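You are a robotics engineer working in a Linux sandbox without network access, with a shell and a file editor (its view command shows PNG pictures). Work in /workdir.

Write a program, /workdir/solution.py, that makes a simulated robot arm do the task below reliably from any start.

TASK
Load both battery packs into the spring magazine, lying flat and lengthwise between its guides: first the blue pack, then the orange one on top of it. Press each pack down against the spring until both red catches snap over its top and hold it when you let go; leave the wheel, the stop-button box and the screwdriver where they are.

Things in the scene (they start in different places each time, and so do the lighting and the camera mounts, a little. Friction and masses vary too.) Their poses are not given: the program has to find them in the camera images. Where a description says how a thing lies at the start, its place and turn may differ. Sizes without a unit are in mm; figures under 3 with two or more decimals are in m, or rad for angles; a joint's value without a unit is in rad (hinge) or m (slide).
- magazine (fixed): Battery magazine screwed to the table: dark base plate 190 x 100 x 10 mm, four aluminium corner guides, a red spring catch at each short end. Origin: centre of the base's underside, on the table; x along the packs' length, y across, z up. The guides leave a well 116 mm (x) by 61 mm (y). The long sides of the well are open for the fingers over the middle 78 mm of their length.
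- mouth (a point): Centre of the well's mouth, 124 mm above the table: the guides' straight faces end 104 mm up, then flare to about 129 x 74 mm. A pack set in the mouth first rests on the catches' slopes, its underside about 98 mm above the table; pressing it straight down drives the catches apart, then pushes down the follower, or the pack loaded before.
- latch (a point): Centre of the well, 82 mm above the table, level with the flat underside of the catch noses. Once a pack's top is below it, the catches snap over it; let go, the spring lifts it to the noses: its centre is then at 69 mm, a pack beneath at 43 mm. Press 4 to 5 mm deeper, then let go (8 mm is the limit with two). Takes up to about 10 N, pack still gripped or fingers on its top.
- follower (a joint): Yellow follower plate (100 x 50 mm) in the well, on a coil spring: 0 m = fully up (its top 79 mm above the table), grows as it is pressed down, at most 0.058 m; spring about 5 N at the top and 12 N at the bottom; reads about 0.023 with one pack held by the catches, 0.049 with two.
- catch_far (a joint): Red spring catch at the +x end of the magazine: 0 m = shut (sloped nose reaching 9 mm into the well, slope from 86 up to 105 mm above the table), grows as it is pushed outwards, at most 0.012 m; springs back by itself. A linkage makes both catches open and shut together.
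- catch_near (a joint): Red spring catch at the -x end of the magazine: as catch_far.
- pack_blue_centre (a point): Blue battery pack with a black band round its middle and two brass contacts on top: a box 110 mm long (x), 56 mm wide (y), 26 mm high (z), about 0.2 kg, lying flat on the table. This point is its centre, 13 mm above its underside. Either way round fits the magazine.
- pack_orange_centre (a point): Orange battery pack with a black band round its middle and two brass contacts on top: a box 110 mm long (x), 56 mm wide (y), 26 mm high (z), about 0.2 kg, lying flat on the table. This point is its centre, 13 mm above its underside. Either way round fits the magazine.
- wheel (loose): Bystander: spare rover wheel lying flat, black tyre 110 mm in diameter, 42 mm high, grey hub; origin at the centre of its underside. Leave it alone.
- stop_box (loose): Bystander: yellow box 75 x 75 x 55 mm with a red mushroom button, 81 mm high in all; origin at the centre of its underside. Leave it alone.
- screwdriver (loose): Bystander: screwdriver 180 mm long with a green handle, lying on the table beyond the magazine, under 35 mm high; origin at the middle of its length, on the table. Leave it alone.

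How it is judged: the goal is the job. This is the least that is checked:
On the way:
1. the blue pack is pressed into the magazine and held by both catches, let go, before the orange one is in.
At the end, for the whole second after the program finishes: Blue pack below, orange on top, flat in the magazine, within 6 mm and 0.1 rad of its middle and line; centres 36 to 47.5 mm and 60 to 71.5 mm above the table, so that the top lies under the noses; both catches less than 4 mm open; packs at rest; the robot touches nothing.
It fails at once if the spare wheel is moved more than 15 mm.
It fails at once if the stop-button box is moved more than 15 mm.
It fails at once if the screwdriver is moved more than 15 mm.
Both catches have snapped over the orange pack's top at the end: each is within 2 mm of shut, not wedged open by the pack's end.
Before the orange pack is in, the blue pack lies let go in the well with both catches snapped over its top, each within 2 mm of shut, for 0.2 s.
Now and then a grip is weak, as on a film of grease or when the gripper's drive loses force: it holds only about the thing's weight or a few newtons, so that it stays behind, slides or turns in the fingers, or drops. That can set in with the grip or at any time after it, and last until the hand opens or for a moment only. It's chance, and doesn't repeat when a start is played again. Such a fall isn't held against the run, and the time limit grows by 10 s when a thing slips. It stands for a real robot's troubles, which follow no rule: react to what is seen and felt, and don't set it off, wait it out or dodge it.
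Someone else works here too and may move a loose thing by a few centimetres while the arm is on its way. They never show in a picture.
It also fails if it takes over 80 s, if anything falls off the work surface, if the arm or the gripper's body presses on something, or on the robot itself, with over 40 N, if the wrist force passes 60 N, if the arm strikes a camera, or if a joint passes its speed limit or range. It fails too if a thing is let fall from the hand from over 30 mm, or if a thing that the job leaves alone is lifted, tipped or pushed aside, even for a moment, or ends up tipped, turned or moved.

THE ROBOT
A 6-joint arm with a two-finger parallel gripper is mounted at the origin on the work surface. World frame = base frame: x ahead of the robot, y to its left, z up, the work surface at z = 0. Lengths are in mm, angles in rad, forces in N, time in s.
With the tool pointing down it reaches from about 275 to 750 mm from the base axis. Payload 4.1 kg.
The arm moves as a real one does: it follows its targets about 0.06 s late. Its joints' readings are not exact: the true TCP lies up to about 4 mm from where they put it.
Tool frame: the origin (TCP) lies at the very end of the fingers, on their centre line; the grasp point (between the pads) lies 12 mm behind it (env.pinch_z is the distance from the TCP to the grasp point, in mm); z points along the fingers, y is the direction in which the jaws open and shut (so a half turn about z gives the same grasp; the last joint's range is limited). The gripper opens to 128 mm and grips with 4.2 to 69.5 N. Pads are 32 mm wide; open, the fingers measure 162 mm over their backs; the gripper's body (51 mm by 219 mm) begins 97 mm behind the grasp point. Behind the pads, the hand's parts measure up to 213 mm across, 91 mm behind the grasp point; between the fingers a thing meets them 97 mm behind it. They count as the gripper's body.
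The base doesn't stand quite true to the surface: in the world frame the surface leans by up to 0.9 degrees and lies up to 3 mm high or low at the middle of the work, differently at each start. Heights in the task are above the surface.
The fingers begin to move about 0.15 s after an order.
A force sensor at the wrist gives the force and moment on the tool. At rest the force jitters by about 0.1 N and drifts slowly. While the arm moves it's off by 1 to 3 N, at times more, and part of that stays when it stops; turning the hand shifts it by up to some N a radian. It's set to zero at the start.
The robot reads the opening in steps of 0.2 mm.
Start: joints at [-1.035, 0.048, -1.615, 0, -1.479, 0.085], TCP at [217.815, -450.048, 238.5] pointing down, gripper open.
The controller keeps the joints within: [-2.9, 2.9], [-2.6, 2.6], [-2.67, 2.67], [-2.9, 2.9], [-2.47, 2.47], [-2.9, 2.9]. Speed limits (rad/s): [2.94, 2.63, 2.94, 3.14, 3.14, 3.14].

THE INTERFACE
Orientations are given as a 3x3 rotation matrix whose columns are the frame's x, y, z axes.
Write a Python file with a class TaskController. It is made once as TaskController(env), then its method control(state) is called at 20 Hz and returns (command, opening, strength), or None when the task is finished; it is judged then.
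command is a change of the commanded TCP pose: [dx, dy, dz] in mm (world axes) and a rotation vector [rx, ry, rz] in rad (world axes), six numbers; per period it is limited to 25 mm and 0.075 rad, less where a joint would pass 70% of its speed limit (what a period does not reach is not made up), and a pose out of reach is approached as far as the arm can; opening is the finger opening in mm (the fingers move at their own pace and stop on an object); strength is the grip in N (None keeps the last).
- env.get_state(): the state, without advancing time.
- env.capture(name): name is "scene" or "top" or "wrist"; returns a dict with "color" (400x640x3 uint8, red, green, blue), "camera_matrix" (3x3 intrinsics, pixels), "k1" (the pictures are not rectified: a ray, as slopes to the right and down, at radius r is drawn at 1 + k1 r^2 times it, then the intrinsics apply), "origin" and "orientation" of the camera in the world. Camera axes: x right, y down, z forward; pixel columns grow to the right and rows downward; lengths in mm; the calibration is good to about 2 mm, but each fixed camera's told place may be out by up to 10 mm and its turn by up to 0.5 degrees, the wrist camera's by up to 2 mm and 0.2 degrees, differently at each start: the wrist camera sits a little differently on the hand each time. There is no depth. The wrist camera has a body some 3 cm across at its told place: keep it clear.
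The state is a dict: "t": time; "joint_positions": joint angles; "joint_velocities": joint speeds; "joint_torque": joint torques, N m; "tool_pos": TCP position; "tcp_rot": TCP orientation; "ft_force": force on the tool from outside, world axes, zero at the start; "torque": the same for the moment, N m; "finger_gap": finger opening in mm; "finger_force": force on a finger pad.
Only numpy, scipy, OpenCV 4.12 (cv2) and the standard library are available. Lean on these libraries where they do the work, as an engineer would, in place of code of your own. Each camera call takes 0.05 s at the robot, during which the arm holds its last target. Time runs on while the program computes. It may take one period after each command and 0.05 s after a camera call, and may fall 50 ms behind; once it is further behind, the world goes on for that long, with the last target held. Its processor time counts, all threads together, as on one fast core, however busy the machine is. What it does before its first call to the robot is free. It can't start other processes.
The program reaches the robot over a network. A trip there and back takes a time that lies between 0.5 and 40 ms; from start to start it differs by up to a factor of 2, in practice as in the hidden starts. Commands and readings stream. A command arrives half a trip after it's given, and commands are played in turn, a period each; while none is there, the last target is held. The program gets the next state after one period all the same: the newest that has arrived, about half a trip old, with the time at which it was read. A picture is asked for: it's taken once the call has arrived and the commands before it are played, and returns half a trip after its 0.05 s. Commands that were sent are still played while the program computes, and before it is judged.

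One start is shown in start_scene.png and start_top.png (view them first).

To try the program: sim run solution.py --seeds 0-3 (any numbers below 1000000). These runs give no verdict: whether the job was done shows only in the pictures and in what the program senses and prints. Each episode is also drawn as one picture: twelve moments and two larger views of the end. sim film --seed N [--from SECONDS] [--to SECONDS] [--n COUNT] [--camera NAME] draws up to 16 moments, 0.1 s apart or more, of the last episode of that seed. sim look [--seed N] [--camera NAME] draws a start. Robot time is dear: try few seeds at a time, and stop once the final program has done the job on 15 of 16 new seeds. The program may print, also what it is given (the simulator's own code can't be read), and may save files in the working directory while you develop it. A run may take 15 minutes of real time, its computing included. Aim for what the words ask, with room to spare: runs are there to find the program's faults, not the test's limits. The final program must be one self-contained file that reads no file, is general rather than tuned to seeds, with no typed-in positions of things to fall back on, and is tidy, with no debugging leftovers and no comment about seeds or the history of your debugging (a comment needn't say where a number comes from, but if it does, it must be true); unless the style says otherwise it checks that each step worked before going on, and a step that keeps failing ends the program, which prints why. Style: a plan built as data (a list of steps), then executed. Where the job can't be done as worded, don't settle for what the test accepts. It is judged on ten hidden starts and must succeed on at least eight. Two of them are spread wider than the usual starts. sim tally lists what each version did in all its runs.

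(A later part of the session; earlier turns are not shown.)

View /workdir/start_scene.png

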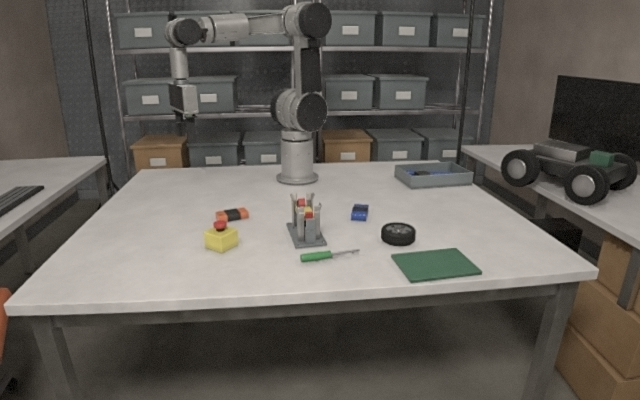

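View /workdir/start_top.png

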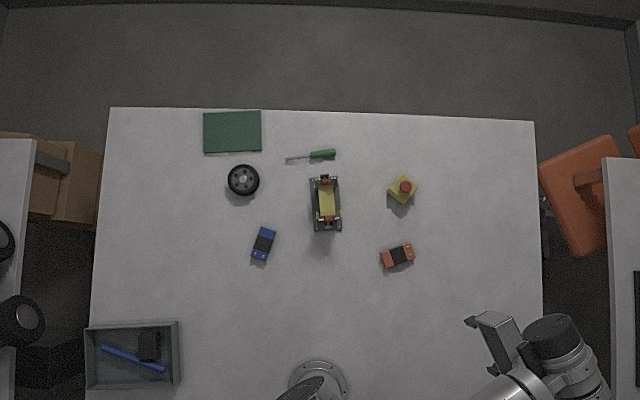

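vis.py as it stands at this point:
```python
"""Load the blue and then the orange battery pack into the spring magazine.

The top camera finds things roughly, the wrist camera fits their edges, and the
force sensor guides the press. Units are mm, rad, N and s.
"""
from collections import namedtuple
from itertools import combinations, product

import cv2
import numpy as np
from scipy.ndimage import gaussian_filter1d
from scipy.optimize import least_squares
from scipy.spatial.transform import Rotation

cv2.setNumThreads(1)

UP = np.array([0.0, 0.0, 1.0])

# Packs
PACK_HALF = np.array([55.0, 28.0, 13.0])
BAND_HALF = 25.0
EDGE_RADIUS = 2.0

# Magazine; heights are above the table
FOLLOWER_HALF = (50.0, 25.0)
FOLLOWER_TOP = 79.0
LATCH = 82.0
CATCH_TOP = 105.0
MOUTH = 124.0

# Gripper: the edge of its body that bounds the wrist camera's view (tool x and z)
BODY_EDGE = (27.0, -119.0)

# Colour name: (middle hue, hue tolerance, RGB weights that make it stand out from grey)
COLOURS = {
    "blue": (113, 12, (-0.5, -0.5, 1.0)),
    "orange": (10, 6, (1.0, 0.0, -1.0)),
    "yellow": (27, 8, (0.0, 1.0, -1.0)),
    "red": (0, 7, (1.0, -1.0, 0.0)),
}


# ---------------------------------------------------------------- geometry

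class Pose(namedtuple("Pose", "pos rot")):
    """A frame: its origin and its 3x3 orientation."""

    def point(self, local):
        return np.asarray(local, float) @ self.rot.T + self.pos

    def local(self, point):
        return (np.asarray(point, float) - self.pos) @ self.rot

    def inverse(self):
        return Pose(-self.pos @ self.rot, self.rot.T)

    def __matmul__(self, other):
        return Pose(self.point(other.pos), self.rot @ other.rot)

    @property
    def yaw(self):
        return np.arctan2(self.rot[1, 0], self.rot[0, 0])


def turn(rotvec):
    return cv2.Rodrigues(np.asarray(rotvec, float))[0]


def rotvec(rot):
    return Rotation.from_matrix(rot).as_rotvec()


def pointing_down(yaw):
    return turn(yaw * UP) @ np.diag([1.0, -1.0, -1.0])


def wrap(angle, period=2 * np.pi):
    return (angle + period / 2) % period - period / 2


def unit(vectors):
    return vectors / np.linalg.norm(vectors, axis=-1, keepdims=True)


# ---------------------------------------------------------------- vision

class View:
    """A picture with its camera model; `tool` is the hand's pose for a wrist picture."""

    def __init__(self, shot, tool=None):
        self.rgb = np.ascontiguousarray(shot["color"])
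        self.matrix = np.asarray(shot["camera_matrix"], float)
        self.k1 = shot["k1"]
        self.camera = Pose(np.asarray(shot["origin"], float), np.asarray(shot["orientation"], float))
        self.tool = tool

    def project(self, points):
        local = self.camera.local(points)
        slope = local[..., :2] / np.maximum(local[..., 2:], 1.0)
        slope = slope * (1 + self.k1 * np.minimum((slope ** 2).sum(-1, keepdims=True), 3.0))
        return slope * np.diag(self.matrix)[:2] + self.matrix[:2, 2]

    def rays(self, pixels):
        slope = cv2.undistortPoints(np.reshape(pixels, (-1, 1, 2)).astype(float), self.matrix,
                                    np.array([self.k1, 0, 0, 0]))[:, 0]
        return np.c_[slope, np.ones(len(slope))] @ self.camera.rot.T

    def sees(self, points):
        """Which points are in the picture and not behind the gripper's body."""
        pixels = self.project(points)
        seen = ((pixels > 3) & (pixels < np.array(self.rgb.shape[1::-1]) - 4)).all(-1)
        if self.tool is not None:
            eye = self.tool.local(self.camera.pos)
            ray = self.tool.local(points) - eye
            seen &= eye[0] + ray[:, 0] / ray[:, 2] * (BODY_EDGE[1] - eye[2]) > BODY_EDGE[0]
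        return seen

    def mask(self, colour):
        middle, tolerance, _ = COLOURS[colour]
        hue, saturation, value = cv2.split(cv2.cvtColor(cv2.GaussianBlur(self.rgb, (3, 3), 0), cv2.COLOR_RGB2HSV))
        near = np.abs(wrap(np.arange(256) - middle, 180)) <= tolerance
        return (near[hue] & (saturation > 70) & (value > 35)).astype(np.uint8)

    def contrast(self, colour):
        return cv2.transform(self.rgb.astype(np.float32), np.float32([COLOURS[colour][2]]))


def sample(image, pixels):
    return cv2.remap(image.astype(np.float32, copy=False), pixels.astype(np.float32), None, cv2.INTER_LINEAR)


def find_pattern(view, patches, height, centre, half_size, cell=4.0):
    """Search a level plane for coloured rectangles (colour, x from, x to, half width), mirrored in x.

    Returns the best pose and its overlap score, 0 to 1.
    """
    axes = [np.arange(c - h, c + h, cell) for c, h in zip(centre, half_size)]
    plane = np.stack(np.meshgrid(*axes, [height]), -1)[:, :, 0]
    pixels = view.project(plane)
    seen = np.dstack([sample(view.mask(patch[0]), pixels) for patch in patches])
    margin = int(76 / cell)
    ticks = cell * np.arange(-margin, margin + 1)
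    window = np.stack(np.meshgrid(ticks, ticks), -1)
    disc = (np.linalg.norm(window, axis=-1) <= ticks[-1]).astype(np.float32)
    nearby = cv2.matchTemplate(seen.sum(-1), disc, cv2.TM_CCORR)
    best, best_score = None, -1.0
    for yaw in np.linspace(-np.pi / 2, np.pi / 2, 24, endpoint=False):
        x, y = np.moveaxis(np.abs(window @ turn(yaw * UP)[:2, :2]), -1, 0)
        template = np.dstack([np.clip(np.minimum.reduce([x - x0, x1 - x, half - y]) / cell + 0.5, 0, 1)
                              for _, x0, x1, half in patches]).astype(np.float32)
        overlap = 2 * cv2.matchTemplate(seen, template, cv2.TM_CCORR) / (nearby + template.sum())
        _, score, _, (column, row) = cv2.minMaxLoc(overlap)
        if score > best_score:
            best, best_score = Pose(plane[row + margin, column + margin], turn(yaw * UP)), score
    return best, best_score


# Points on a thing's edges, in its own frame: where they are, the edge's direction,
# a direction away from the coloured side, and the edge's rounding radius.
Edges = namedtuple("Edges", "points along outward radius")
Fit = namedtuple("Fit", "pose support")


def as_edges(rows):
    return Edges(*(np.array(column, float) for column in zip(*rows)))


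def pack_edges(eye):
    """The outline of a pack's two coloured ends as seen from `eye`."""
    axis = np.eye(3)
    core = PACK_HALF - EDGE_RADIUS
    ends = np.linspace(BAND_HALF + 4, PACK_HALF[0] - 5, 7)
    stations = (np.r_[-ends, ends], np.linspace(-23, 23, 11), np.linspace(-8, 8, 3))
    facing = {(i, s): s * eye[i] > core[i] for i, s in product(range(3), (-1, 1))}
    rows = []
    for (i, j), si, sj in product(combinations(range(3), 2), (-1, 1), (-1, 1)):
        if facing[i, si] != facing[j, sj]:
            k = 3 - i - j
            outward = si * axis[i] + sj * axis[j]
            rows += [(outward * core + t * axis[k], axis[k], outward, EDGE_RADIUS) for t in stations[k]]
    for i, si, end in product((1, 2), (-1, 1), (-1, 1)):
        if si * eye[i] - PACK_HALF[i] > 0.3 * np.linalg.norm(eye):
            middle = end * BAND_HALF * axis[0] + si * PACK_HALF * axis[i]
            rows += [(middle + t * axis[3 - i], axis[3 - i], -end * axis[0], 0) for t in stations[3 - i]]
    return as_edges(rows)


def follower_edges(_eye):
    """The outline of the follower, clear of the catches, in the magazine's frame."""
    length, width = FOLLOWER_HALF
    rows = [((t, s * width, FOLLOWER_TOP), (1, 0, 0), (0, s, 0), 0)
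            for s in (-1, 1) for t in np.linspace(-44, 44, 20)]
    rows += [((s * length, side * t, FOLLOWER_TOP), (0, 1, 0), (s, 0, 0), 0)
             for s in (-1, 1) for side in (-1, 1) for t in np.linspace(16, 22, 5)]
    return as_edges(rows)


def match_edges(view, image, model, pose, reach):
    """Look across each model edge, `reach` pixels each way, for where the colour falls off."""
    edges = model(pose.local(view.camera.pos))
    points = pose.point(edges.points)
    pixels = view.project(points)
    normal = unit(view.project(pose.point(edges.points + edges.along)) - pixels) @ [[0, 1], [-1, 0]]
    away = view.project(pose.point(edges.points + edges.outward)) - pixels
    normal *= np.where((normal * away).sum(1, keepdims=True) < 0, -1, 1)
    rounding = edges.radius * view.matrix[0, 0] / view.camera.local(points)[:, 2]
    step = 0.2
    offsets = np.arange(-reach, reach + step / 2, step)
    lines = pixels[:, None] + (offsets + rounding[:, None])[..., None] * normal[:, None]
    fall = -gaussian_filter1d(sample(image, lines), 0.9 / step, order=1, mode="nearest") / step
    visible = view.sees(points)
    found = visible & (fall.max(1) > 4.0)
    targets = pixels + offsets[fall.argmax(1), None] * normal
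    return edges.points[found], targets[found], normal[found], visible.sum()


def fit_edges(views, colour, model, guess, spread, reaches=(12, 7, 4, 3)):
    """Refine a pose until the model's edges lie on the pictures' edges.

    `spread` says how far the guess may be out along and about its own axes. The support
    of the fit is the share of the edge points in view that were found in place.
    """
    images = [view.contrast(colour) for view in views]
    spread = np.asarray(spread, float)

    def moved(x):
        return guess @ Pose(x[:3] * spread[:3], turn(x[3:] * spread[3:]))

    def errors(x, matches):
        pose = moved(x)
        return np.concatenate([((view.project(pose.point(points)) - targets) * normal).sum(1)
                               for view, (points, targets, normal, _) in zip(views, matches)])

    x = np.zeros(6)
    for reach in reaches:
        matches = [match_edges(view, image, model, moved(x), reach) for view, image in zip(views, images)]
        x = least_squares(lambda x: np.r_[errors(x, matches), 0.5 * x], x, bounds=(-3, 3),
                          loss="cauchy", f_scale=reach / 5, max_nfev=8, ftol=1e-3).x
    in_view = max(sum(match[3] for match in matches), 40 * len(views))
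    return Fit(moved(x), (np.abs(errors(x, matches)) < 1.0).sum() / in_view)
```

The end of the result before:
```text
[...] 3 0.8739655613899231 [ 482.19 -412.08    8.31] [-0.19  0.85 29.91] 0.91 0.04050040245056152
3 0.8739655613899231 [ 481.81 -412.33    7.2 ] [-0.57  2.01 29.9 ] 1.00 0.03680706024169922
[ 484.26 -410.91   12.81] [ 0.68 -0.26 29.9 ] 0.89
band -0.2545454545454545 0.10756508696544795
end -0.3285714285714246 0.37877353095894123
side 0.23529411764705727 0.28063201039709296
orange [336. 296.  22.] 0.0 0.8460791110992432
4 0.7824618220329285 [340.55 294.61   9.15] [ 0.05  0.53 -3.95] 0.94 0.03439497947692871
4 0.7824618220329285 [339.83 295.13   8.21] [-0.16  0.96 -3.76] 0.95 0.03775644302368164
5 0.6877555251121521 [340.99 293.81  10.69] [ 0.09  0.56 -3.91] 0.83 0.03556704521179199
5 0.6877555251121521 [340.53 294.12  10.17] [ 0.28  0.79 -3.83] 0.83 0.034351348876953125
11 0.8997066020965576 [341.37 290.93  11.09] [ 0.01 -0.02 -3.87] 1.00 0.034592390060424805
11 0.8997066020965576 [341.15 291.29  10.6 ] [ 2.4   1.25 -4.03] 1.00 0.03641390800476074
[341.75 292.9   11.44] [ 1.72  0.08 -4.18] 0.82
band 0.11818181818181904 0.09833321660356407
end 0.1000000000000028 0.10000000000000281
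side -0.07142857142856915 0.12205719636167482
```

```bash
cd /workdir; cat vis.py > p2.py; cat >> p2.py <<'E'
import pickle
np.set_printoptions(precision=2,suppress=True)
MP=[('yellow',-50,50,25),('red',50,70,13)]
def show(p): return f"{p.pos} {rotvec(p.rot)*57.3}"
FLIP=Pose(np.zeros(3),np.diag([1.,-1,-1]))
class TaskController:
    def __init__(s,env):
        s.env=env; s.st=env.get_state(); s.p=s.st['tool_pos'].copy(); s.R=s.st['tcp_rot'].copy(); s.o=90; s.L=[]; s.T=[]; s.g=s.run(); s.tag=''
    def control(s,st):
        s.st=st; s.T.append((s.tag,st,s.p.copy())); return next(s.g,None)
    def move(s,p,y,T,hold=12,lin=False):
        d=np.array(p)-s.p; r=rotvec(pointing_down(y)@s.R.T)
        u=np.linspace(0,1,int(T*20)+1); w=np.diff(u if lin else 10*u**3-15*u**4+6*u**5)
        for k in w:
            s.p=s.p+d*k; yield np.r_[d,r]*k,s.o,50
        s.R=pointing_down(y)
        yield from s.hold(hold)
    def hold(s,n):
        for k in range(n): yield np.zeros(6),s.o,50
    def snap(s,n='wrist'):
        c=s.env.capture(n); st=c['st']=s.env.get_state(); s.L.append(c); return View(c,Pose(st['tool_pos'],st['tcp_rot']) if n=='wrist' else None)
    def run(s):
        top=s.snap('top')
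        m,_=find_pattern(top,MP,85,(480,0),(400,700))
        yield from s.move(m.point((-50,0,80)),m.yaw,2.5)
        v=s.snap(); g,_=find_pattern(v,MP,82,m.pos,(130,130))
        m=fit_edges([v],'yellow',follower_edges,Pose(g.pos-82*UP,g.rot),(10,10,10,.005,.005,.2)).pose; print(show(m))
        s.tag='ring'
        yield from s.move(m.point((0,0,140)),m.yaw,.6,30); s.tag=''
        v2=s.snap(); print(show(fit_edges([v2],'yellow',follower_edges,m,(10,10,10,.005,.005,.2)).pose))
        m=fit_edges([v,v2],'yellow',follower_edges,m,(10,10,10,.005,.005,.2)).pose; print(show(m))
        for col in ('blue','orange'):
            P=[(col,25,55,28)]
            p,_=find_pattern(top,P,22,(480,0),(400,700))
            yield from s.move(p.point((-30,0,130)),p.yaw,2)
            v=s.snap(); g,_=find_pattern(v,P,22,p.pos,(150,150))
            p=fit_edges([v],col,pack_edges,Pose(g.pos-9*UP,g.rot),(10,10,10,.005,.005,.2)).pose; print(show(p))
            yield from s.move(p.point((0,0,35)),p.yaw,1)
            p=fit_edges([s.snap()],col,pack_edges,p,(10,10,10,.005,.005,.2)).pose; print(show(p))
            yield from s.move(p.point((0,0,-5)),p.yaw,.8)
            print(show(fit_edges([s.snap()],col,pack_edges,p,(10,10,10,.005,.005,.2)).pose))
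            s.o=30; s.tag='grip'+col; yield from s.hold(16); s.tag=''
            v=s.snap(); f=fit_edges([v],col,pack_edges,p,(10,10,10,.005,.3,.2)); h=v.tool.inverse()@f.pose; print('hand',show(FLIP@h),f.support)
            yield from s.move(p.point((0,0,140)),p.yaw,1,0)
            yield from s.move(m.point((0,0,150)),m.yaw,2)
            v=s.snap(); f=fit_edges([v],col,pack_edges,v.tool@h,(10,10,10,.005,.3,.2)); h=v.tool.inverse()@f.pose; print('hand',show(FLIP@h),f.support)
            off=v.tool.pos-f.pose.pos
            s.tag='press'+col; s.L[-1]['z0']=(m.pos+off)[2]+13
            yield from s.move(m.point((0,0,140))+off,m.yaw,.6,6)
            yield from s.move(m.point((0,0,65))+off,m.yaw,3.75,10,True)
            v=s.snap(); f=fit_edges([v],col,pack_edges,v.tool@h,(10,10,10,.005,.3,.2)); h=v.tool.inverse()@f.pose; print('hand',show(FLIP@h),f.support)
            s.o=80; yield from s.hold(14); s.tag=''
            yield from s.move(m.point((0,0,140)),m.yaw,1)
            f=fit_edges([s.snap()],col,pack_edges,Pose(m.point((0,0,69)),m.rot),(10,10,10,.005,.3,.2)); print('in mag',show(m.inverse()@f.pose),f.support)
            s.o=90
        s.o=0; yield from s.hold(20); s.snap(); s.tag='tip'
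        yield from s.move(m.point((0,0,92)),m.yaw,.8)
        yield from s.move(m.point((0,0,78)),m.yaw,1,6,True); s.snap(); s.tag=''
        yield from s.move(m.point((0,0,140)),m.yaw,1)
        pickle.dump((s.L,s.T,tuple(m)),open('d/p2.pkl','wb'))
E
sim run p2.py --seeds 2; cat > t2.py <<'E'
import cv2,numpy as np,pickle
np.set_printoptions(precision=2,suppress=True,linewidth=200)
L,T,m=pickle.load(open('d/p2.pkl','rb'))
z0=dict(zip(('pressblue','pressorange'),[c['z0'] for c in L if 'z0' in c]));z0['tip']=m[0][2]
for i,(tag,st,p) in enumerate(T):
    if tag=='ring': print(tag,round(st['t'],2),st['tool_pos']-p,abs(st['joint_velocities']).max().round(3))
    if tag=='gripblue': print(tag,round(st['finger_gap'],1),round(st['finger_force'],1),st['ft_force'])
    if tag in z0 and i%2==0: print(tag[:6],round(st['tool_pos'][2]-z0[tag],1),st['tool_pos']-p,st['ft_force']@m[1],round(st['finger_gap'],1))
I=[cv2.resize(L[i]['color'][80:330,220:420,::-1],None,fx=2,fy=2,interpolation=cv2.INTER_CUBIC) for i in (2,6,7,8,9,14,15,16,17,18)]
cv2.imwrite('m.png',np.vstack([np.hstack(I[:5]),np.hstack(I[5:])]))
E
python3 t2.py
```

View /workdir/m.png

```text
seed 2: ran (48.27 s, 0.07 s of it while the program computed)
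  peaks (forces smoothed over 0.04 s; joint_speed as a share of its limit): {'wrist_N': 12.54, 'joint_speed': 0.38}; upsets: ['pack_blue was moved 19 mm at 6.7 s']
  printed:
    [565.13  63.81  -1.59] [ -0.02   0.01 -24.15]
    [565.12  64.22  -2.19] [  0.    -0.01 -24.04]
    [565.22  63.99  -1.93] [  0.    -0.05 -24.11]
    [ 560.74 -235.98    3.46] [  0.11   0.13 -82.32]
    [ 560.28 -234.89    2.98] [  0.79   0.79 -82.52]
    [ 560.11 -235.2     4.33] [  1.47   1.43 -82.51]
    hand [-1.79 -0.05  2.84] [0.02 4.77 0.28] 0.8461538461538461
    hand [-0.17 -0.31  5.08] [0.06 2.55 0.13] 0.8923076923076924
    hand [-0.46 -0.16  4.75] [ 0.18  2.79 -0.06] 0.6923076923076923
    in mag [ 1.55  0.41 64.84] [0.01 0.28 0.1 ] 0.782051282051282
    [518.   281.91   7.39] [ -0.    -0.06 -26.34]
    [517.1  282.27   7.55] [  0.32   0.75 -26.34]
    [517.24 281.9    9.01] [  0.53   1.39 -26.43]
    hand [-1.71  0.14  3.01] [0.03 4.07 0.38] 0.8153846153846154
    hand [ 0.65 -0.2   6.64] [ 0.14  0.84 -0.  ] 0.8923076923076924
    hand [ 0.61 -0.17  6.65] [ 0.19  1.   -0.26] 0.7846153846153846
    in mag [ 0.61  0.69 65.79] [ 0.05 -0.92  0.08] 0.7051282051282052
seed 2 drawn, picture: /workdir/pics/film_3_2.png
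1 run
ring 3.38 [-0.04 -0.44  0.61] 0.001
ring 3.42 [-1.2   0.03  1.42] 0.005
ring 3.48 [-3.4   1.13  3.13] 0.033
ring 3.52 [-6.03  2.58  5.45] 0.098
ring 3.58 [-8.22  3.82  7.8 ] 0.196
ring 3.62 [-9.38  4.45  9.39] 0.305
ring 3.67 [-9.33  4.48  9.72] 0.387
ring 3.73 [-8.24  3.93  8.59] 0.425
ring 3.77 [-6.37  2.9   6.1 ] 0.41
ring 3.83 [-4.    1.52  2.89] 0.346
ring 3.88 [-1.72  0.12 -0.52] 0.238
ring 3.92 [-0.14 -0.88 -3.06] 0.111
ring 3.98 [ 0.2  -1.29 -3.93] 0.01
ring 4.03 [-0.08 -1.28 -3.2 ] 0.078
ring 4.08 [-0.16 -1.11 -1.32] 0.1
ring 4.12 [-0.   -0.87  0.8 ] 0.086
ring 4.17 [ 0.41 -0.61  2.62] 0.052
ring 4.22 [ 0.68 -0.46  3.58] 0.019
ring 4.28 [ 0.74 -0.4   3.77] 0.001
ring 4.33 [ 0.73 -0.37  3.71] 0.002
ring 4.38 [ 0.65 -0.38  3.64] 0.005
ring 4.42 [ 0.64 -0.39  3.53] 0.003
ring 4.47 [ 0.63 -0.37  3.48] 0.001
ring 4.53 [ 0.64 -0.38  3.47] 0.001
ring 4.58 [ 0.63 -0.37  3.45] 0.002
ring 4.62 [ 0.6  -0.36  3.43] 0.001
ring 4.67 [ 0.62 -0.37  3.45] 0.002
ring 4.72 [ 0.63 -0.37  3.46] 0.001
ring 4.78 [ 0.64 -0.38  3.47] 0.001
ring 4.83 [ 0.62 -0.38  3.45] 0.001
ring 4.88 [ 0.66 -0.36  3.5 ] 0.001
ring 4.92 [ 0.63 -0.39  3.47] 0.001
ring 4.97 [ 0.62 -0.4   3.47] 0.001
ring 5.03 [ 0.64 -0.37  3.45] 0.002
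ring 5.08 [ 0.64 -0.39  3.45] 0.001
ring 5.12 [ 0.64 -0.38  3.48] 0.001
ring 5.17 [ 0.62 -0.37  3.46] 0.001
ring 5.22 [ 0.66 -0.41  3.47] 0.002
ring 5.28 [ 0.62 -0.37  3.44] 0.001
ring 5.33 [ 0.63 -0.39  3.45] 0.001
ring 5.38 [ 0.62 -0.38  3.44] 0.001
ring 5.42 [ 0.62 -0.38  3.47] 0.001
gripblue 89.9 0.0 [-0.28 -0.73 -0.09]
gripblue 89.9 0.0 [-0.34 -0.35  0.  ]
gripblue 89.9 0.0 [-0.26 -0.59  0.  ]
gripblue 88.6 0.0 [-0.34 -0.69 -0.08]
gripblue 81.4 0.0 [-0.11 -0.79 -0.18]
gripblue 72.0 0.0 [-0.47 -0.67 -0.1 ]
gripblue 61.9 0.0 [-0.37 -0.84 -0.1 ]
gripblue 55.9 50.0 [ 0.16 -0.93  0.38]
gripblue 55.9 50.0 [-0.55 -0.54  0.25]
gripblue 55.9 50.0 [-0.6  -0.66  0.23]
gripblue 55.9 50.0 [-0.63 -0.62  0.11]
gripblue 55.9 50.0 [-0.51 -0.47  0.14]
gripblue 55.9 50.0 [-0.61 -0.61  0.15]
gripblue 55.9 50.0 [-0.51 -0.65  0.28]
gripblue 55.9 50.0 [-0.7  -0.63  0.33]
gripblue 55.9 50.0 [-0.68 -0.54  0.1 ]
pressb 142.4 [ 0.16 -0.47  0.9 ] [-0.5   1.14 -2.28] 55.9
pressb 142.4 [ 0.24 -0.42  3.48] [-0.84  1.32 -1.97] 55.9
pressb 140.6 [ 1.25 -0.32  6.06] [-0.13  1.45 -1.7 ] 55.9
pressb 135.6 [ 0.78 -0.38  5.39] [-0.08  1.62 -2.14] 55.9
pressb 129.6 [-0.42 -0.6   2.07] [-0.11  0.91 -2.55] 55.9
pressb 126.3 [-1.   -0.7  -0.71] [-0.26  0.98 -3.08] 55.9
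pressb 126.2 [-0.72 -0.61 -0.84] [-0.18  1.25 -2.34] 55.9
pressb 126.7 [-0.26 -0.53 -0.27] [-0.36  1.14 -2.41] 55.9
pressb 127.3 [ 0.11 -0.47  0.34] [-0.25  1.17 -2.34] 55.9
pressb 127.5 [ 0.5  -0.44  2.48] [-0.57  0.73 -2.09] 55.9
pressb 126.6 [ 1.34 -0.25  3.64] [ 0.03  1.29 -2.13] 55.9
pressb 124.2 [ 0.84 -0.34  3.21] [-0.45  1.58 -2.11] 55.9
pressb 121.3 [ 0.24 -0.43  2.32] [-0.62  0.89 -2.32] 55.9
pressb 118.9 [ 0.08 -0.47  1.92] [-0.38  1.49 -2.39] 55.9
pressb 117.0 [ 0.19 -0.48  1.98] [-0.5   1.47 -2.19] 55.9
pressb 115.1 [ 0.27 -0.44  2.12] [-0.25  1.17 -2.49] 55.9
pressb 113.2 [ 0.25 -0.46  2.17] [ 0.1   1.5  -2.21] 55.9
pressb 111.1 [ 0.21 -0.47  2.13] [-0.41  1.14 -2.25] 55.9
pressb 109.0 [ 0.19 -0.46  2.05] [-0.46  1.07 -2.31] 55.9
pressb 107.1 [ 0.21 -0.43  2.08] [-0.48  1.21 -2.45] 55.9
pressb 105.0 [ 0.19 -0.48  2.04] [-0.58  1.07 -2.08] 55.9
pressb 103.1 [ 0.24 -0.43  2.11] [-0.13  1.37 -2.3 ] 55.9
pressb 101.1 [ 0.21 -0.43  2.09] [ 0.16  1.24 -2.31] 55.9
pressb 99.1 [ 0.18 -0.48  2.08] [-0.9   1.52 -1.48] 55.9
pressb 97.1 [-0.41 -0.47  2.14] [-5.8   1.18  2.29] 55.9
pressb 95.2 [-0.5  -0.39  2.18] [-6.08  1.31  2.56] 55.9
pressb 93.3 [-0.49 -0.34  2.25] [-6.46  1.25  2.72] 55.9
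pressb 91.2 [-0.52 -0.36  2.25] [-6.31  1.12  3.55] 55.9
pressb 89.3 [-0.57 -0.35  2.25] [-6.99  1.55  3.69] 55.9
pressb 87.2 [-0.66 -0.37  2.22] [-7.2   1.33  3.56] 55.9
pressb 85.3 [-0.66 -0.36  2.27] [-7.38  1.66  3.79] 55.9
pressb 83.3 [-0.73 -0.36  2.25] [-7.67  0.85  3.9 ] 55.9
pressb 81.0 [-0.99 -0.31  2.05] [-7.48  1.48  0.31] 55.9
pressb 78.6 [-1.43 -0.4   1.62] [-7.61  1.13 -0.11] 55.9
pressb 76.6 [-1.45 -0.42  1.56] [-7.71  1.37 -0.45] 55.9
pressb 74.9 [-1.3  -0.37  1.92] [-9.12  0.28  4.67] 55.9
pressb 73.2 [-1.07 -0.34  2.24] [-9.38  0.07  4.92] 55.9
pressb 71.3 [-1.04 -0.32  2.3 ] [-9.39  0.32  5.07] 55.9
pressb 69.2 [-1.05 -0.32  2.25] [-9.65  0.99  5.66] 55.9
pressb 67.2 [-1.05 -0.31  2.24] [-10.01   0.72   5.55] 55.9
pressb 65.3 [-1.04 -0.32  2.28] [-9.75  0.75  5.85] 55.9
pressb 63.3 [-1.01 -0.33  2.3 ] [-9.89  0.85  6.21] 55.9
pressb 61.3 [-1.01 -0.27  2.32] [-9.95  1.17  6.39] 55.9
pressb 59.4 [-0.96 -0.3   2.36] [-9.88  0.52  6.54] 55.9
pressb 57.4 [-0.98 -0.3   2.35] [-9.89  1.09  6.52] 55.9
pressb 55.4 [-0.98 -0.27  2.37] [-10.25   1.11   6.86] 55.9
pressb 53.4 [-0.98 -0.3   1.37] [-10.08   0.89   7.18] 55.9
pressb 52.5 [ 0.74 -0.55  0.53] [-4.47  2.24  5.41] 55.9
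pressb 52.5 [ 0.73 -0.56  0.52] [-4.17  2.02  5.55] 55.9
pressb 52.5 [ 0.72 -0.5   0.51] [-4.16  1.86  5.61] 55.9
pressb 52.5 [ 0.72 -0.55  0.48] [-4.14  1.7   5.44] 55.9
pressb 52.5 [ 0.71 -0.52  0.5 ] [-4.01  1.73  5.79] 55.9
pressb 52.5 [ 0.71 -0.55  0.48] [-4.02  1.67  5.62] 55.9
pressb 52.5 [ 0.73 -0.58  0.47] [-0.29  1.16  0.2 ] 64.5
pressb 52.5 [ 0.71 -0.56  0.46] [-0.42  1.24  0.07] 77.6
pressb 52.4 [ 0.54 -0.39  0.43] [-0.38  1.21  0.02] 79.8
pressb 52.4 [ 0.36 -0.32  0.42] [-0.64  1.21  0.44] 80.0
pressb 52.4 [ 0.26 -0.26  0.4 ] [-0.27  1.2   0.11] 80.0
presso 144.1 [ 0.18 -0.41  0.51] [-0.35  1.15 -1.96] 55.9
presso 144.0 [ 0.2  -0.49  2.13] [-0.44  1.37 -1.9 ] 55.9
presso 143.3 [ 1.16 -0.44  5.42] [-0.26  1.39 -0.98] 55.9
presso 139.2 [ 1.46 -0.55  6.42] [ 0.39  1.41 -1.48] 55.9
presso 132.6 [ 0.2  -0.9   3.87] [-0.4   1.3  -1.42] 55.9
presso 127.4 [-0.94 -1.19  0.31] [-0.44  1.47 -2.29] 55.9
presso 126.0 [-0.91 -1.16 -1.03] [-0.4   1.31 -2.  ] 55.9
presso 126.4 [-0.44 -0.92 -0.57] [-0.6   1.58 -2.06] 55.9
presso 127.1 [ 0.06 -0.68  0.13] [-0.53  1.33 -2.14] 55.9
presso 127.5 [ 0.2  -0.55  1.49] [-0.64  1.12 -2.  ] 55.9
presso 127.3 [ 1.09 -0.33  3.3 ] [-0.53  1.34 -1.77] 55.9
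presso 125.6 [ 1.17 -0.3   3.55] [-0.65  1.25 -2.2 ] 55.9
presso 122.7 [ 0.46 -0.44  2.7 ] [-0.62  1.28 -2.31] 55.9
presso 120.0 [ 0.08 -0.49  2.04] [-0.19  1.25 -2.06] 55.9
presso 117.9 [ 0.12 -0.48  1.92] [-0.16  1.38 -2.07] 55.9
presso 116.1 [ 0.24 -0.46  2.06] [-0.72  1.47 -1.96] 55.9
presso 114.2 [ 0.27 -0.44  2.18] [-0.9   1.57 -1.74] 55.9
presso 112.1 [ 0.24 -0.43  2.15] [-0.57  1.49 -1.9 ] 55.9
presso 110.1 [ 0.24 -0.46  2.1 ] [-0.26  1.26 -2.21] 55.9
presso 108.1 [ 0.22 -0.44  2.1 ] [-0.33  1.4  -1.54] 55.9
presso 106.1 [ 0.23 -0.43  2.08] [-0.37  1.35 -1.9 ] 55.9
presso 104.1 [ 0.21 -0.46  2.08] [-0.27  1.45 -1.7 ] 55.9
presso 102.1 [ 0.23 -0.47  2.11] [-0.75  1.49 -2.03] 55.9
presso 100.1 [ 0.22 -0.44  2.07] [-0.4   1.43 -1.99] 55.9
presso 98.1 [ 0.1  -0.45  2.07] [-2.61  1.5   0.15] 55.9
presso 96.1 [-0.56 -0.21  2.11] [-6.55  0.83  3.27] 55.9
presso 94.2 [-0.82 -0.06  2.16] [-7.11  1.1   4.5 ] 55.9
presso 92.2 [-0.79 -0.04  2.23] [-7.54  1.06  4.32] 55.9
presso 90.2 [-0.82 -0.    2.24] [-7.92  1.24  4.76] 55.9
presso 88.2 [-0.91 -0.04  2.2 ] [-7.93  1.41  4.76] 55.9
presso 86.2 [-0.93  0.03  2.25] [-8.64  1.14  5.16] 55.9
presso 84.2 [-1.    0.07  2.23] [-8.67  1.26  5.62] 55.9
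presso 82.2 [-1.    0.09  2.18] [-5.83  1.68 -2.6 ] 55.9
presso 79.7 [-1.34  0.1   1.68] [-6.91  1.58 -0.65] 55.9
presso 77.8 [-1.29  0.13  1.82] [-8.89  1.41  5.16] 55.9
presso 76.1 [-1.22  0.14  2.15] [-9.58  0.4   5.52] 55.9
presso 74.2 [-1.19  0.14  2.2 ] [-9.57  0.51  5.97] 55.9
presso 72.2 [-1.17  0.16  2.2 ] [-9.4   0.95  6.41] 55.9
presso 70.2 [-1.16  0.16  2.2 ] [-9.68  0.93  6.05] 55.9
presso 68.2 [-1.17  0.12  2.22] [-9.31  1.1   6.57] 55.9
presso 66.2 [-1.12  0.18  2.24] [-9.81  0.91  6.95] 55.9
presso 64.3 [-1.07  0.18  2.31] [-9.75  0.72  7.06] 55.9
presso 62.3 [-1.08  0.15  2.3 ] [-9.67  1.19  6.92] 55.9
presso 60.3 [-1.05  0.17  2.34] [-9.78  0.53  7.57] 55.9
presso 58.3 [-1.05  0.19  2.35] [-10.08   1.09   7.84] 55.9
presso 56.4 [-1.03  0.2   2.37] [-9.65  1.09  7.72] 55.9
presso 54.4 [-0.99  0.21  2.41] [-10.07   1.29   7.89] 55.9
presso 52.7 [0.05 0.2  0.72] [-2.11  0.89  5.38] 55.9
presso 52.4 [0.16 0.2  0.43] [-1.94  0.32  6.29] 55.9
presso 52.5 [0.19 0.2  0.47] [-1.51  0.16  5.95] 55.9
presso 52.4 [0.15 0.22 0.43] [-1.78  0.26  6.13] 55.9
presso 52.4 [0.16 0.19 0.43] [-1.7   0.19  5.92] 55.9
presso 52.4 [0.17 0.2  0.44] [-1.92  0.13  6.14] 55.9
presso 52.4 [0.12 0.21 0.38] [-0.8  1.2  0. ] 57.3
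presso 52.4 [0.29 0.23 0.37] [-0.38  1.43  0.3 ] 73.4
presso 52.4 [0.31 0.17 0.4 ] [-0.47  1.24  0.12] 79.2
presso 52.4 [0.34 0.03 0.39] [-0.31  1.2  -0.02] 80.0
presso 52.4 [0.35 0.   0.43] [-0.37  1.18 -0.02] 80.0
presso 52.4 [ 0.35 -0.06  0.4 ] [-0.45  1.42  0.13] 80.0
tip 140.3 [-0.05 -0.56  1.07] [-0.47  1.27  0.12] 0.4
tip 139.9 [ 0.15 -0.56  4.87] [-0.59  1.33  0.36] 0.4
tip 136.2 [ 1.24 -0.33  9.4 ] [0.1  1.2  0.87] 0.4
tip 127.0 [ 1.11 -0.33 10.98] [0.1  0.77 0.88] 0.4
tip 114.1 [-0.19 -0.58  8.88] [-0.65  1.07  0.4 ] 0.4
tip 101.8 [-1.41 -0.8   4.84] [-0.32  0.8   0.68] 0.4
tip 93.6 [-1.75 -0.89  0.86] [-0.32  1.53 -0.53] 0.4
tip 90.9 [-1.19 -0.78 -1.14] [-0.49  1.42 -0.69] 0.4
tip 91.5 [-0.43 -0.66 -0.5 ] [-0.26  1.44  0.23] 0.4
tip 92.6 [ 0.28 -0.49  0.63] [-0.47  1.14  0.37] 0.4
tip 93.1 [ 0.58 -0.44  1.15] [-0.23  1.24  0.11] 0.4
tip 93.2 [ 0.6  -0.43  1.18] [-0.42  1.17 -0.03] 0.4
tip 93.1 [ 0.54 -0.42  1.11] [-0.55  1.21  0.06] 0.4
tip 93.2 [ 0.56 -0.42  1.16] [-0.19  1.29  0.1 ] 0.4
tip 93.1 [ 0.75 -0.41  2.53] [-0.42  1.27  0.04] 0.4
tip 92.6 [ 1.49 -0.28  3.41] [-0.05  1.47  0.11] 0.4
tip 90.7 [ 1.09 -0.33  2.87] [-0.67  1.44  0.27] 0.4
tip 88.4 [ 0.42 -0.47  1.97] [-0.5   1.47 -0.11] 0.4
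tip 86.5 [ 0.12 -0.54  1.5 ] [-0.53  1.26 -0.09] 0.4
tip 85.2 [ 0.2  -0.43  1.56] [-0.41  1.29  0.01] 0.4
tip 83.9 [ 0.26 -0.41  1.68] [-0.5   1.39 -0.22] 0.4
tip 82.5 [ 0.29 -0.42  1.72] [-0.24  1.41  0.16] 0.4
tip 81.4 [ 0.38 -0.41  2.03] [-2.16  1.24  6.58] 0.4
tip 80.2 [ 0.32 -0.41  2.21] [-2.52  0.63  6.35] 0.4
tip 79.0 [ 0.32 -0.39  0.96] [-1.75  1.79  6.09] 0.4
tip 78.7 [ 0.29 -0.38  0.66] [-1.49  1.67  6.45] 0.4
tip 78.7 [ 0.31 -0.37  0.68] [-1.7   1.81  6.42] 0.4
```

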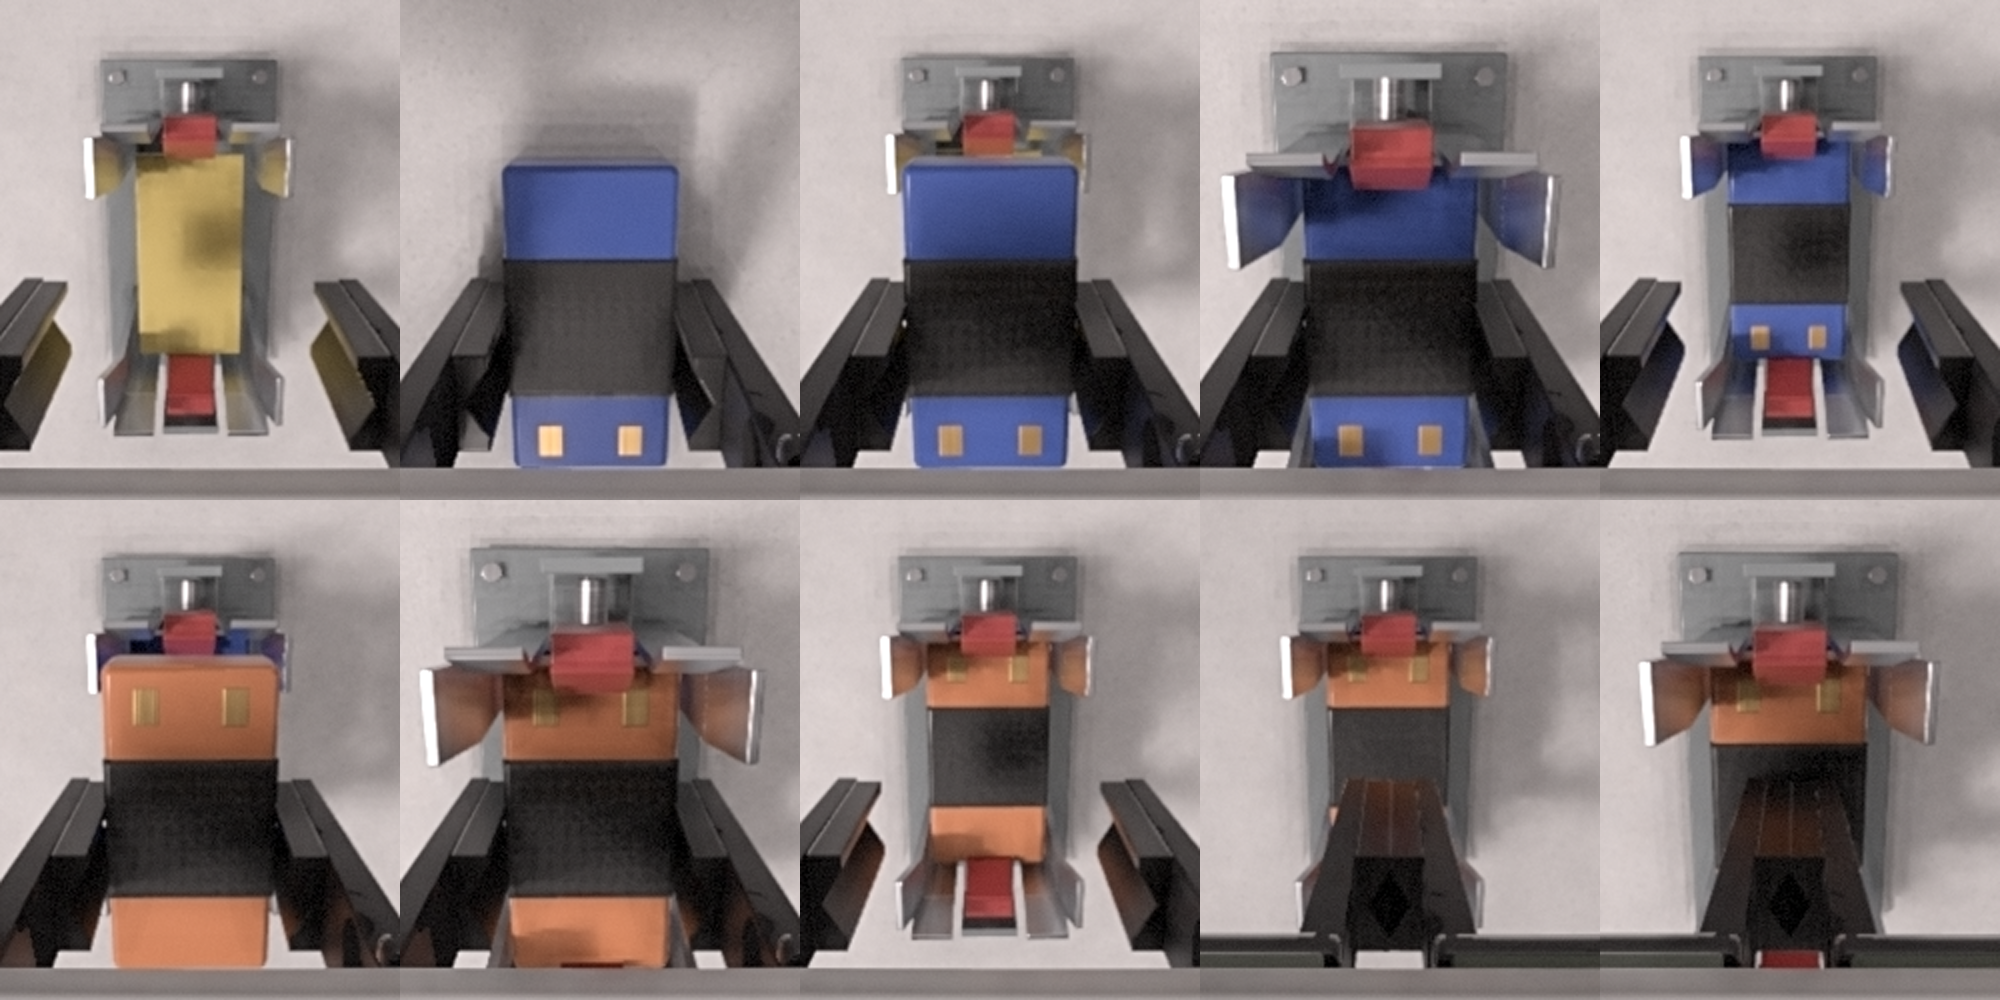

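```bash
cd /workdir; sed -i 's/facing = {(i, s): s \* eye\[i\] > core\[i\] for/facing = {(i, s): s * eye[i] - PACK_HALF[i] > 0.2 * np.linalg.norm(eye) for/' vis.py; cat > t3.py <<'E'
from vis import *
import vis,pickle
np.set_printoptions(precision=2,suppress=True,linewidth=200)
L,T,m=pickle.load(open('d/p2.pkl','rb'));m=Pose(*m)
V=[View(c,Pose(c['st']['tool_pos'],c['st']['tcp_rot'])) for c in L]
F=np.diag([1.,-1,-1])
def dims(v,col,pose):
    pose=fit_edges([v],col,pack_edges,pose,(10,10,.01,.001,.001,.2)).pose
    p,tg,n,_=match_edges(v,v.contrast(col),pack_edges,pose,3)
    r=v.rays(tg)@pose.rot;e=pose.local(v.camera.pos);q=e+r*((p[:,2]-e[2])/r[:,2])[:,None]
    out=[]
    for nm,k,a in (('band',abs(abs(p[:,0])-25)<.1,0),('end',abs(p[:,0])>52,0),('sideF',(abs(p[:,1])>25)&(p[:,0]>0),1),('sideN',(abs(p[:,1])>25)&(p[:,0]<0),1)):
        out.append((nm,np.array([np.median(q[k&(s*p[:,a]>0),a])+(s*2 if nm!='band' else 0) if (k&(s*p[:,a]>0)).any() else np.nan for s in (-1,1)])))
    print(col,*[f'{a} {b} {np.diff(b)/2}' for a,b in out])
for i,col,z in ((6,'blue',-8.1),(7,'blue',-8.1),(13,'orange',-9.6),(14,'orange',-9.6)): dims(V[i],col,V[i].tool@Pose(np.array([0,0,z]),F))
for i,col in ((9,'blue'),(16,'orange')): dims(V[i],col,Pose(m.point((0,0,69)),m.rot))
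for j,ids,col,z in ((6,(3,4),'blue',-8.1),(13,(10,11),'orange',-9.6)):
    for i in ids: dims(V[i],col,V[j].tool@Pose(np.array([0,0,z]),F))
xs=np.arange(56,82,1.)
for i in (1,2,7,8,9,14,15,16,18):
  for s in (1,-1):
    P=np.stack(np.meshgrid(s*xs,np.linspace(-7,7,8),[105]),-1)[:,:,0]
    print(i,s,sample(V[i].contrast('red'),V[i].project(m.point(P))).mean(0).astype(int))
E
python3 t3.py
```

```text
blue band [-25.16  25.13] [25.15] end [  nan 54.87] [nan] sideF [-27.75  27.25] [27.5] sideN [-27.65  27.57] [27.61]
blue band [-25.31  25.  ] [25.16] end [  nan 55.38] [nan] sideF [-27.12  27.87] [27.49] sideN [-27.02  27.86] [27.44]
orange band [-24.69  24.87] [24.78] end [nan 55.] [nan] sideF [-27.24  27.87] [27.56] sideN [-27.01  27.86] [27.43]
orange band [-24.84  24.73] [24.79] end [nan 55.] [nan] sideF [-27.75  27.23] [27.49] sideN [-27.01  27.79] [27.4]
blue band [-24.79  24.63] [24.71] end [-54.56  55.8 ] [55.18] sideF [-27.82  27.09] [27.45] sideN [-27.41  27.61] [27.51]
orange band [-25.    24.07] [24.53] end [-54.23  55.71] [54.97] sideF [-27.82  27.09] [27.45] sideN [-27.8   27.61] [27.71]
blue band [-24.52  25.  ] [24.76] end [-54.75  54.57] [54.66] sideF [-27.77  27.32] [27.55] sideN [-27.28  27.52] [27.4]
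blue band [-25.    24.84] [24.92] end [-54.6  55. ] [54.8] sideF [-27.69  27.37] [27.53] sideN [-27.66  27.49] [27.57]
orange band [-24.51  24.55] [24.53] end [-54.23  54.57] [54.4] sideF [-27.55  27.55] [27.55] sideN [-27.52  27.52] [27.52]
orange band [-24.82  24.52] [24.67] end [-54.41  54.85] [54.63] sideF [-27.53  27.54] [27.54] sideN [-27.66  27.32] [27.49]
1 1 [81 84 87 90 91 91 90 88 84 80 73 60 43 25 13  6  4  3  3  3  3  3  3  2  2  2]
1 -1 [77 78 80 82 84 85 86 86 84 81 75 64 50 35 23 13  8  6  5  4  4  3  3  3  3  4]
2 1 [71 75 80 84 87 88 88 86 85 83 80 72 58 40 24 12  7  4  4  4  4  3  3  3  3  2]
2 -1 [83 83 83 83 83 82 83 83 82 80 74 64 51 37 24 15 10  7  5  4  3  3  4  5  7  8]
7 1 [71 74 77 80 83 84 84 82 81 79 74 66 54 39 24 14  8  5  4  3  3  3  3  3  3  3]
7 -1 [  3   4   4   3   3   2   0  -1  -4  -8 -11 -13 -14 -15 -15 -15 -16 -16 -16 -16 -16 -16 -16 -16 -16 -16]
8 1 [50 64 70 73 77 83 87 89 89 87 85 83 83 82 74 53 31 17  8  4  2  2  2  2  2  2]
8 -1 [3 3 3 3 3 3 3 3 3 3 3 3 3 3 3 3 3 3 3 3 3 3 3 3 3 3]
9 1 [78 82 85 88 91 90 90 88 87 84 80 72 57 40 24 13  7  5  4  3  3  3  3  3  3  2]
9 -1 [82 83 84 85 85 85 86 86 85 82 76 66 52 38 25 15 10  6  4  3  3  4  4  6  7  8]
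14 1 [78 80 82 84 85 85 85 83 81 79 75 67 55 40 25 14  8  5  4  4  4  4  4  3  3  3]
14 -1 [ 3  3  3  4  5  8 14 23 35 47 58 65 70 73 75 75 76 76 76 77 77 77 77 77 77 77]
15 1 [75 79 84 89 91 92 93 91 88 86 84 78 62 41 25 15  7  4  3  3  2  2  2  2  2  2]
15 -1 [3 3 3 3 3 3 3 3 3 3 3 3 3 3 3 3 3 3 3 3 3 3 3 3 3 3]
16 1 [84 87 89 91 91 91 90 88 87 84 80 71 57 39 24 13  7  5  4  3  3  3  3  3  3  2]
16 -1 [85 86 86 87 86 86 86 86 85 82 76 66 52 38 24 15  9  6  5  3  3  4  4  6  7  8]
18 1 [70 73 78 82 84 85 85 83 82 81 79 72 59 40 25 15  8  5  4  3  2  3  2  2  2  2]
18 -1 [7 7 7 7 7 7 6 4 3 3 3 3 3 3 2 2 2 3 2 2 3 2 2 2 3 2]
```

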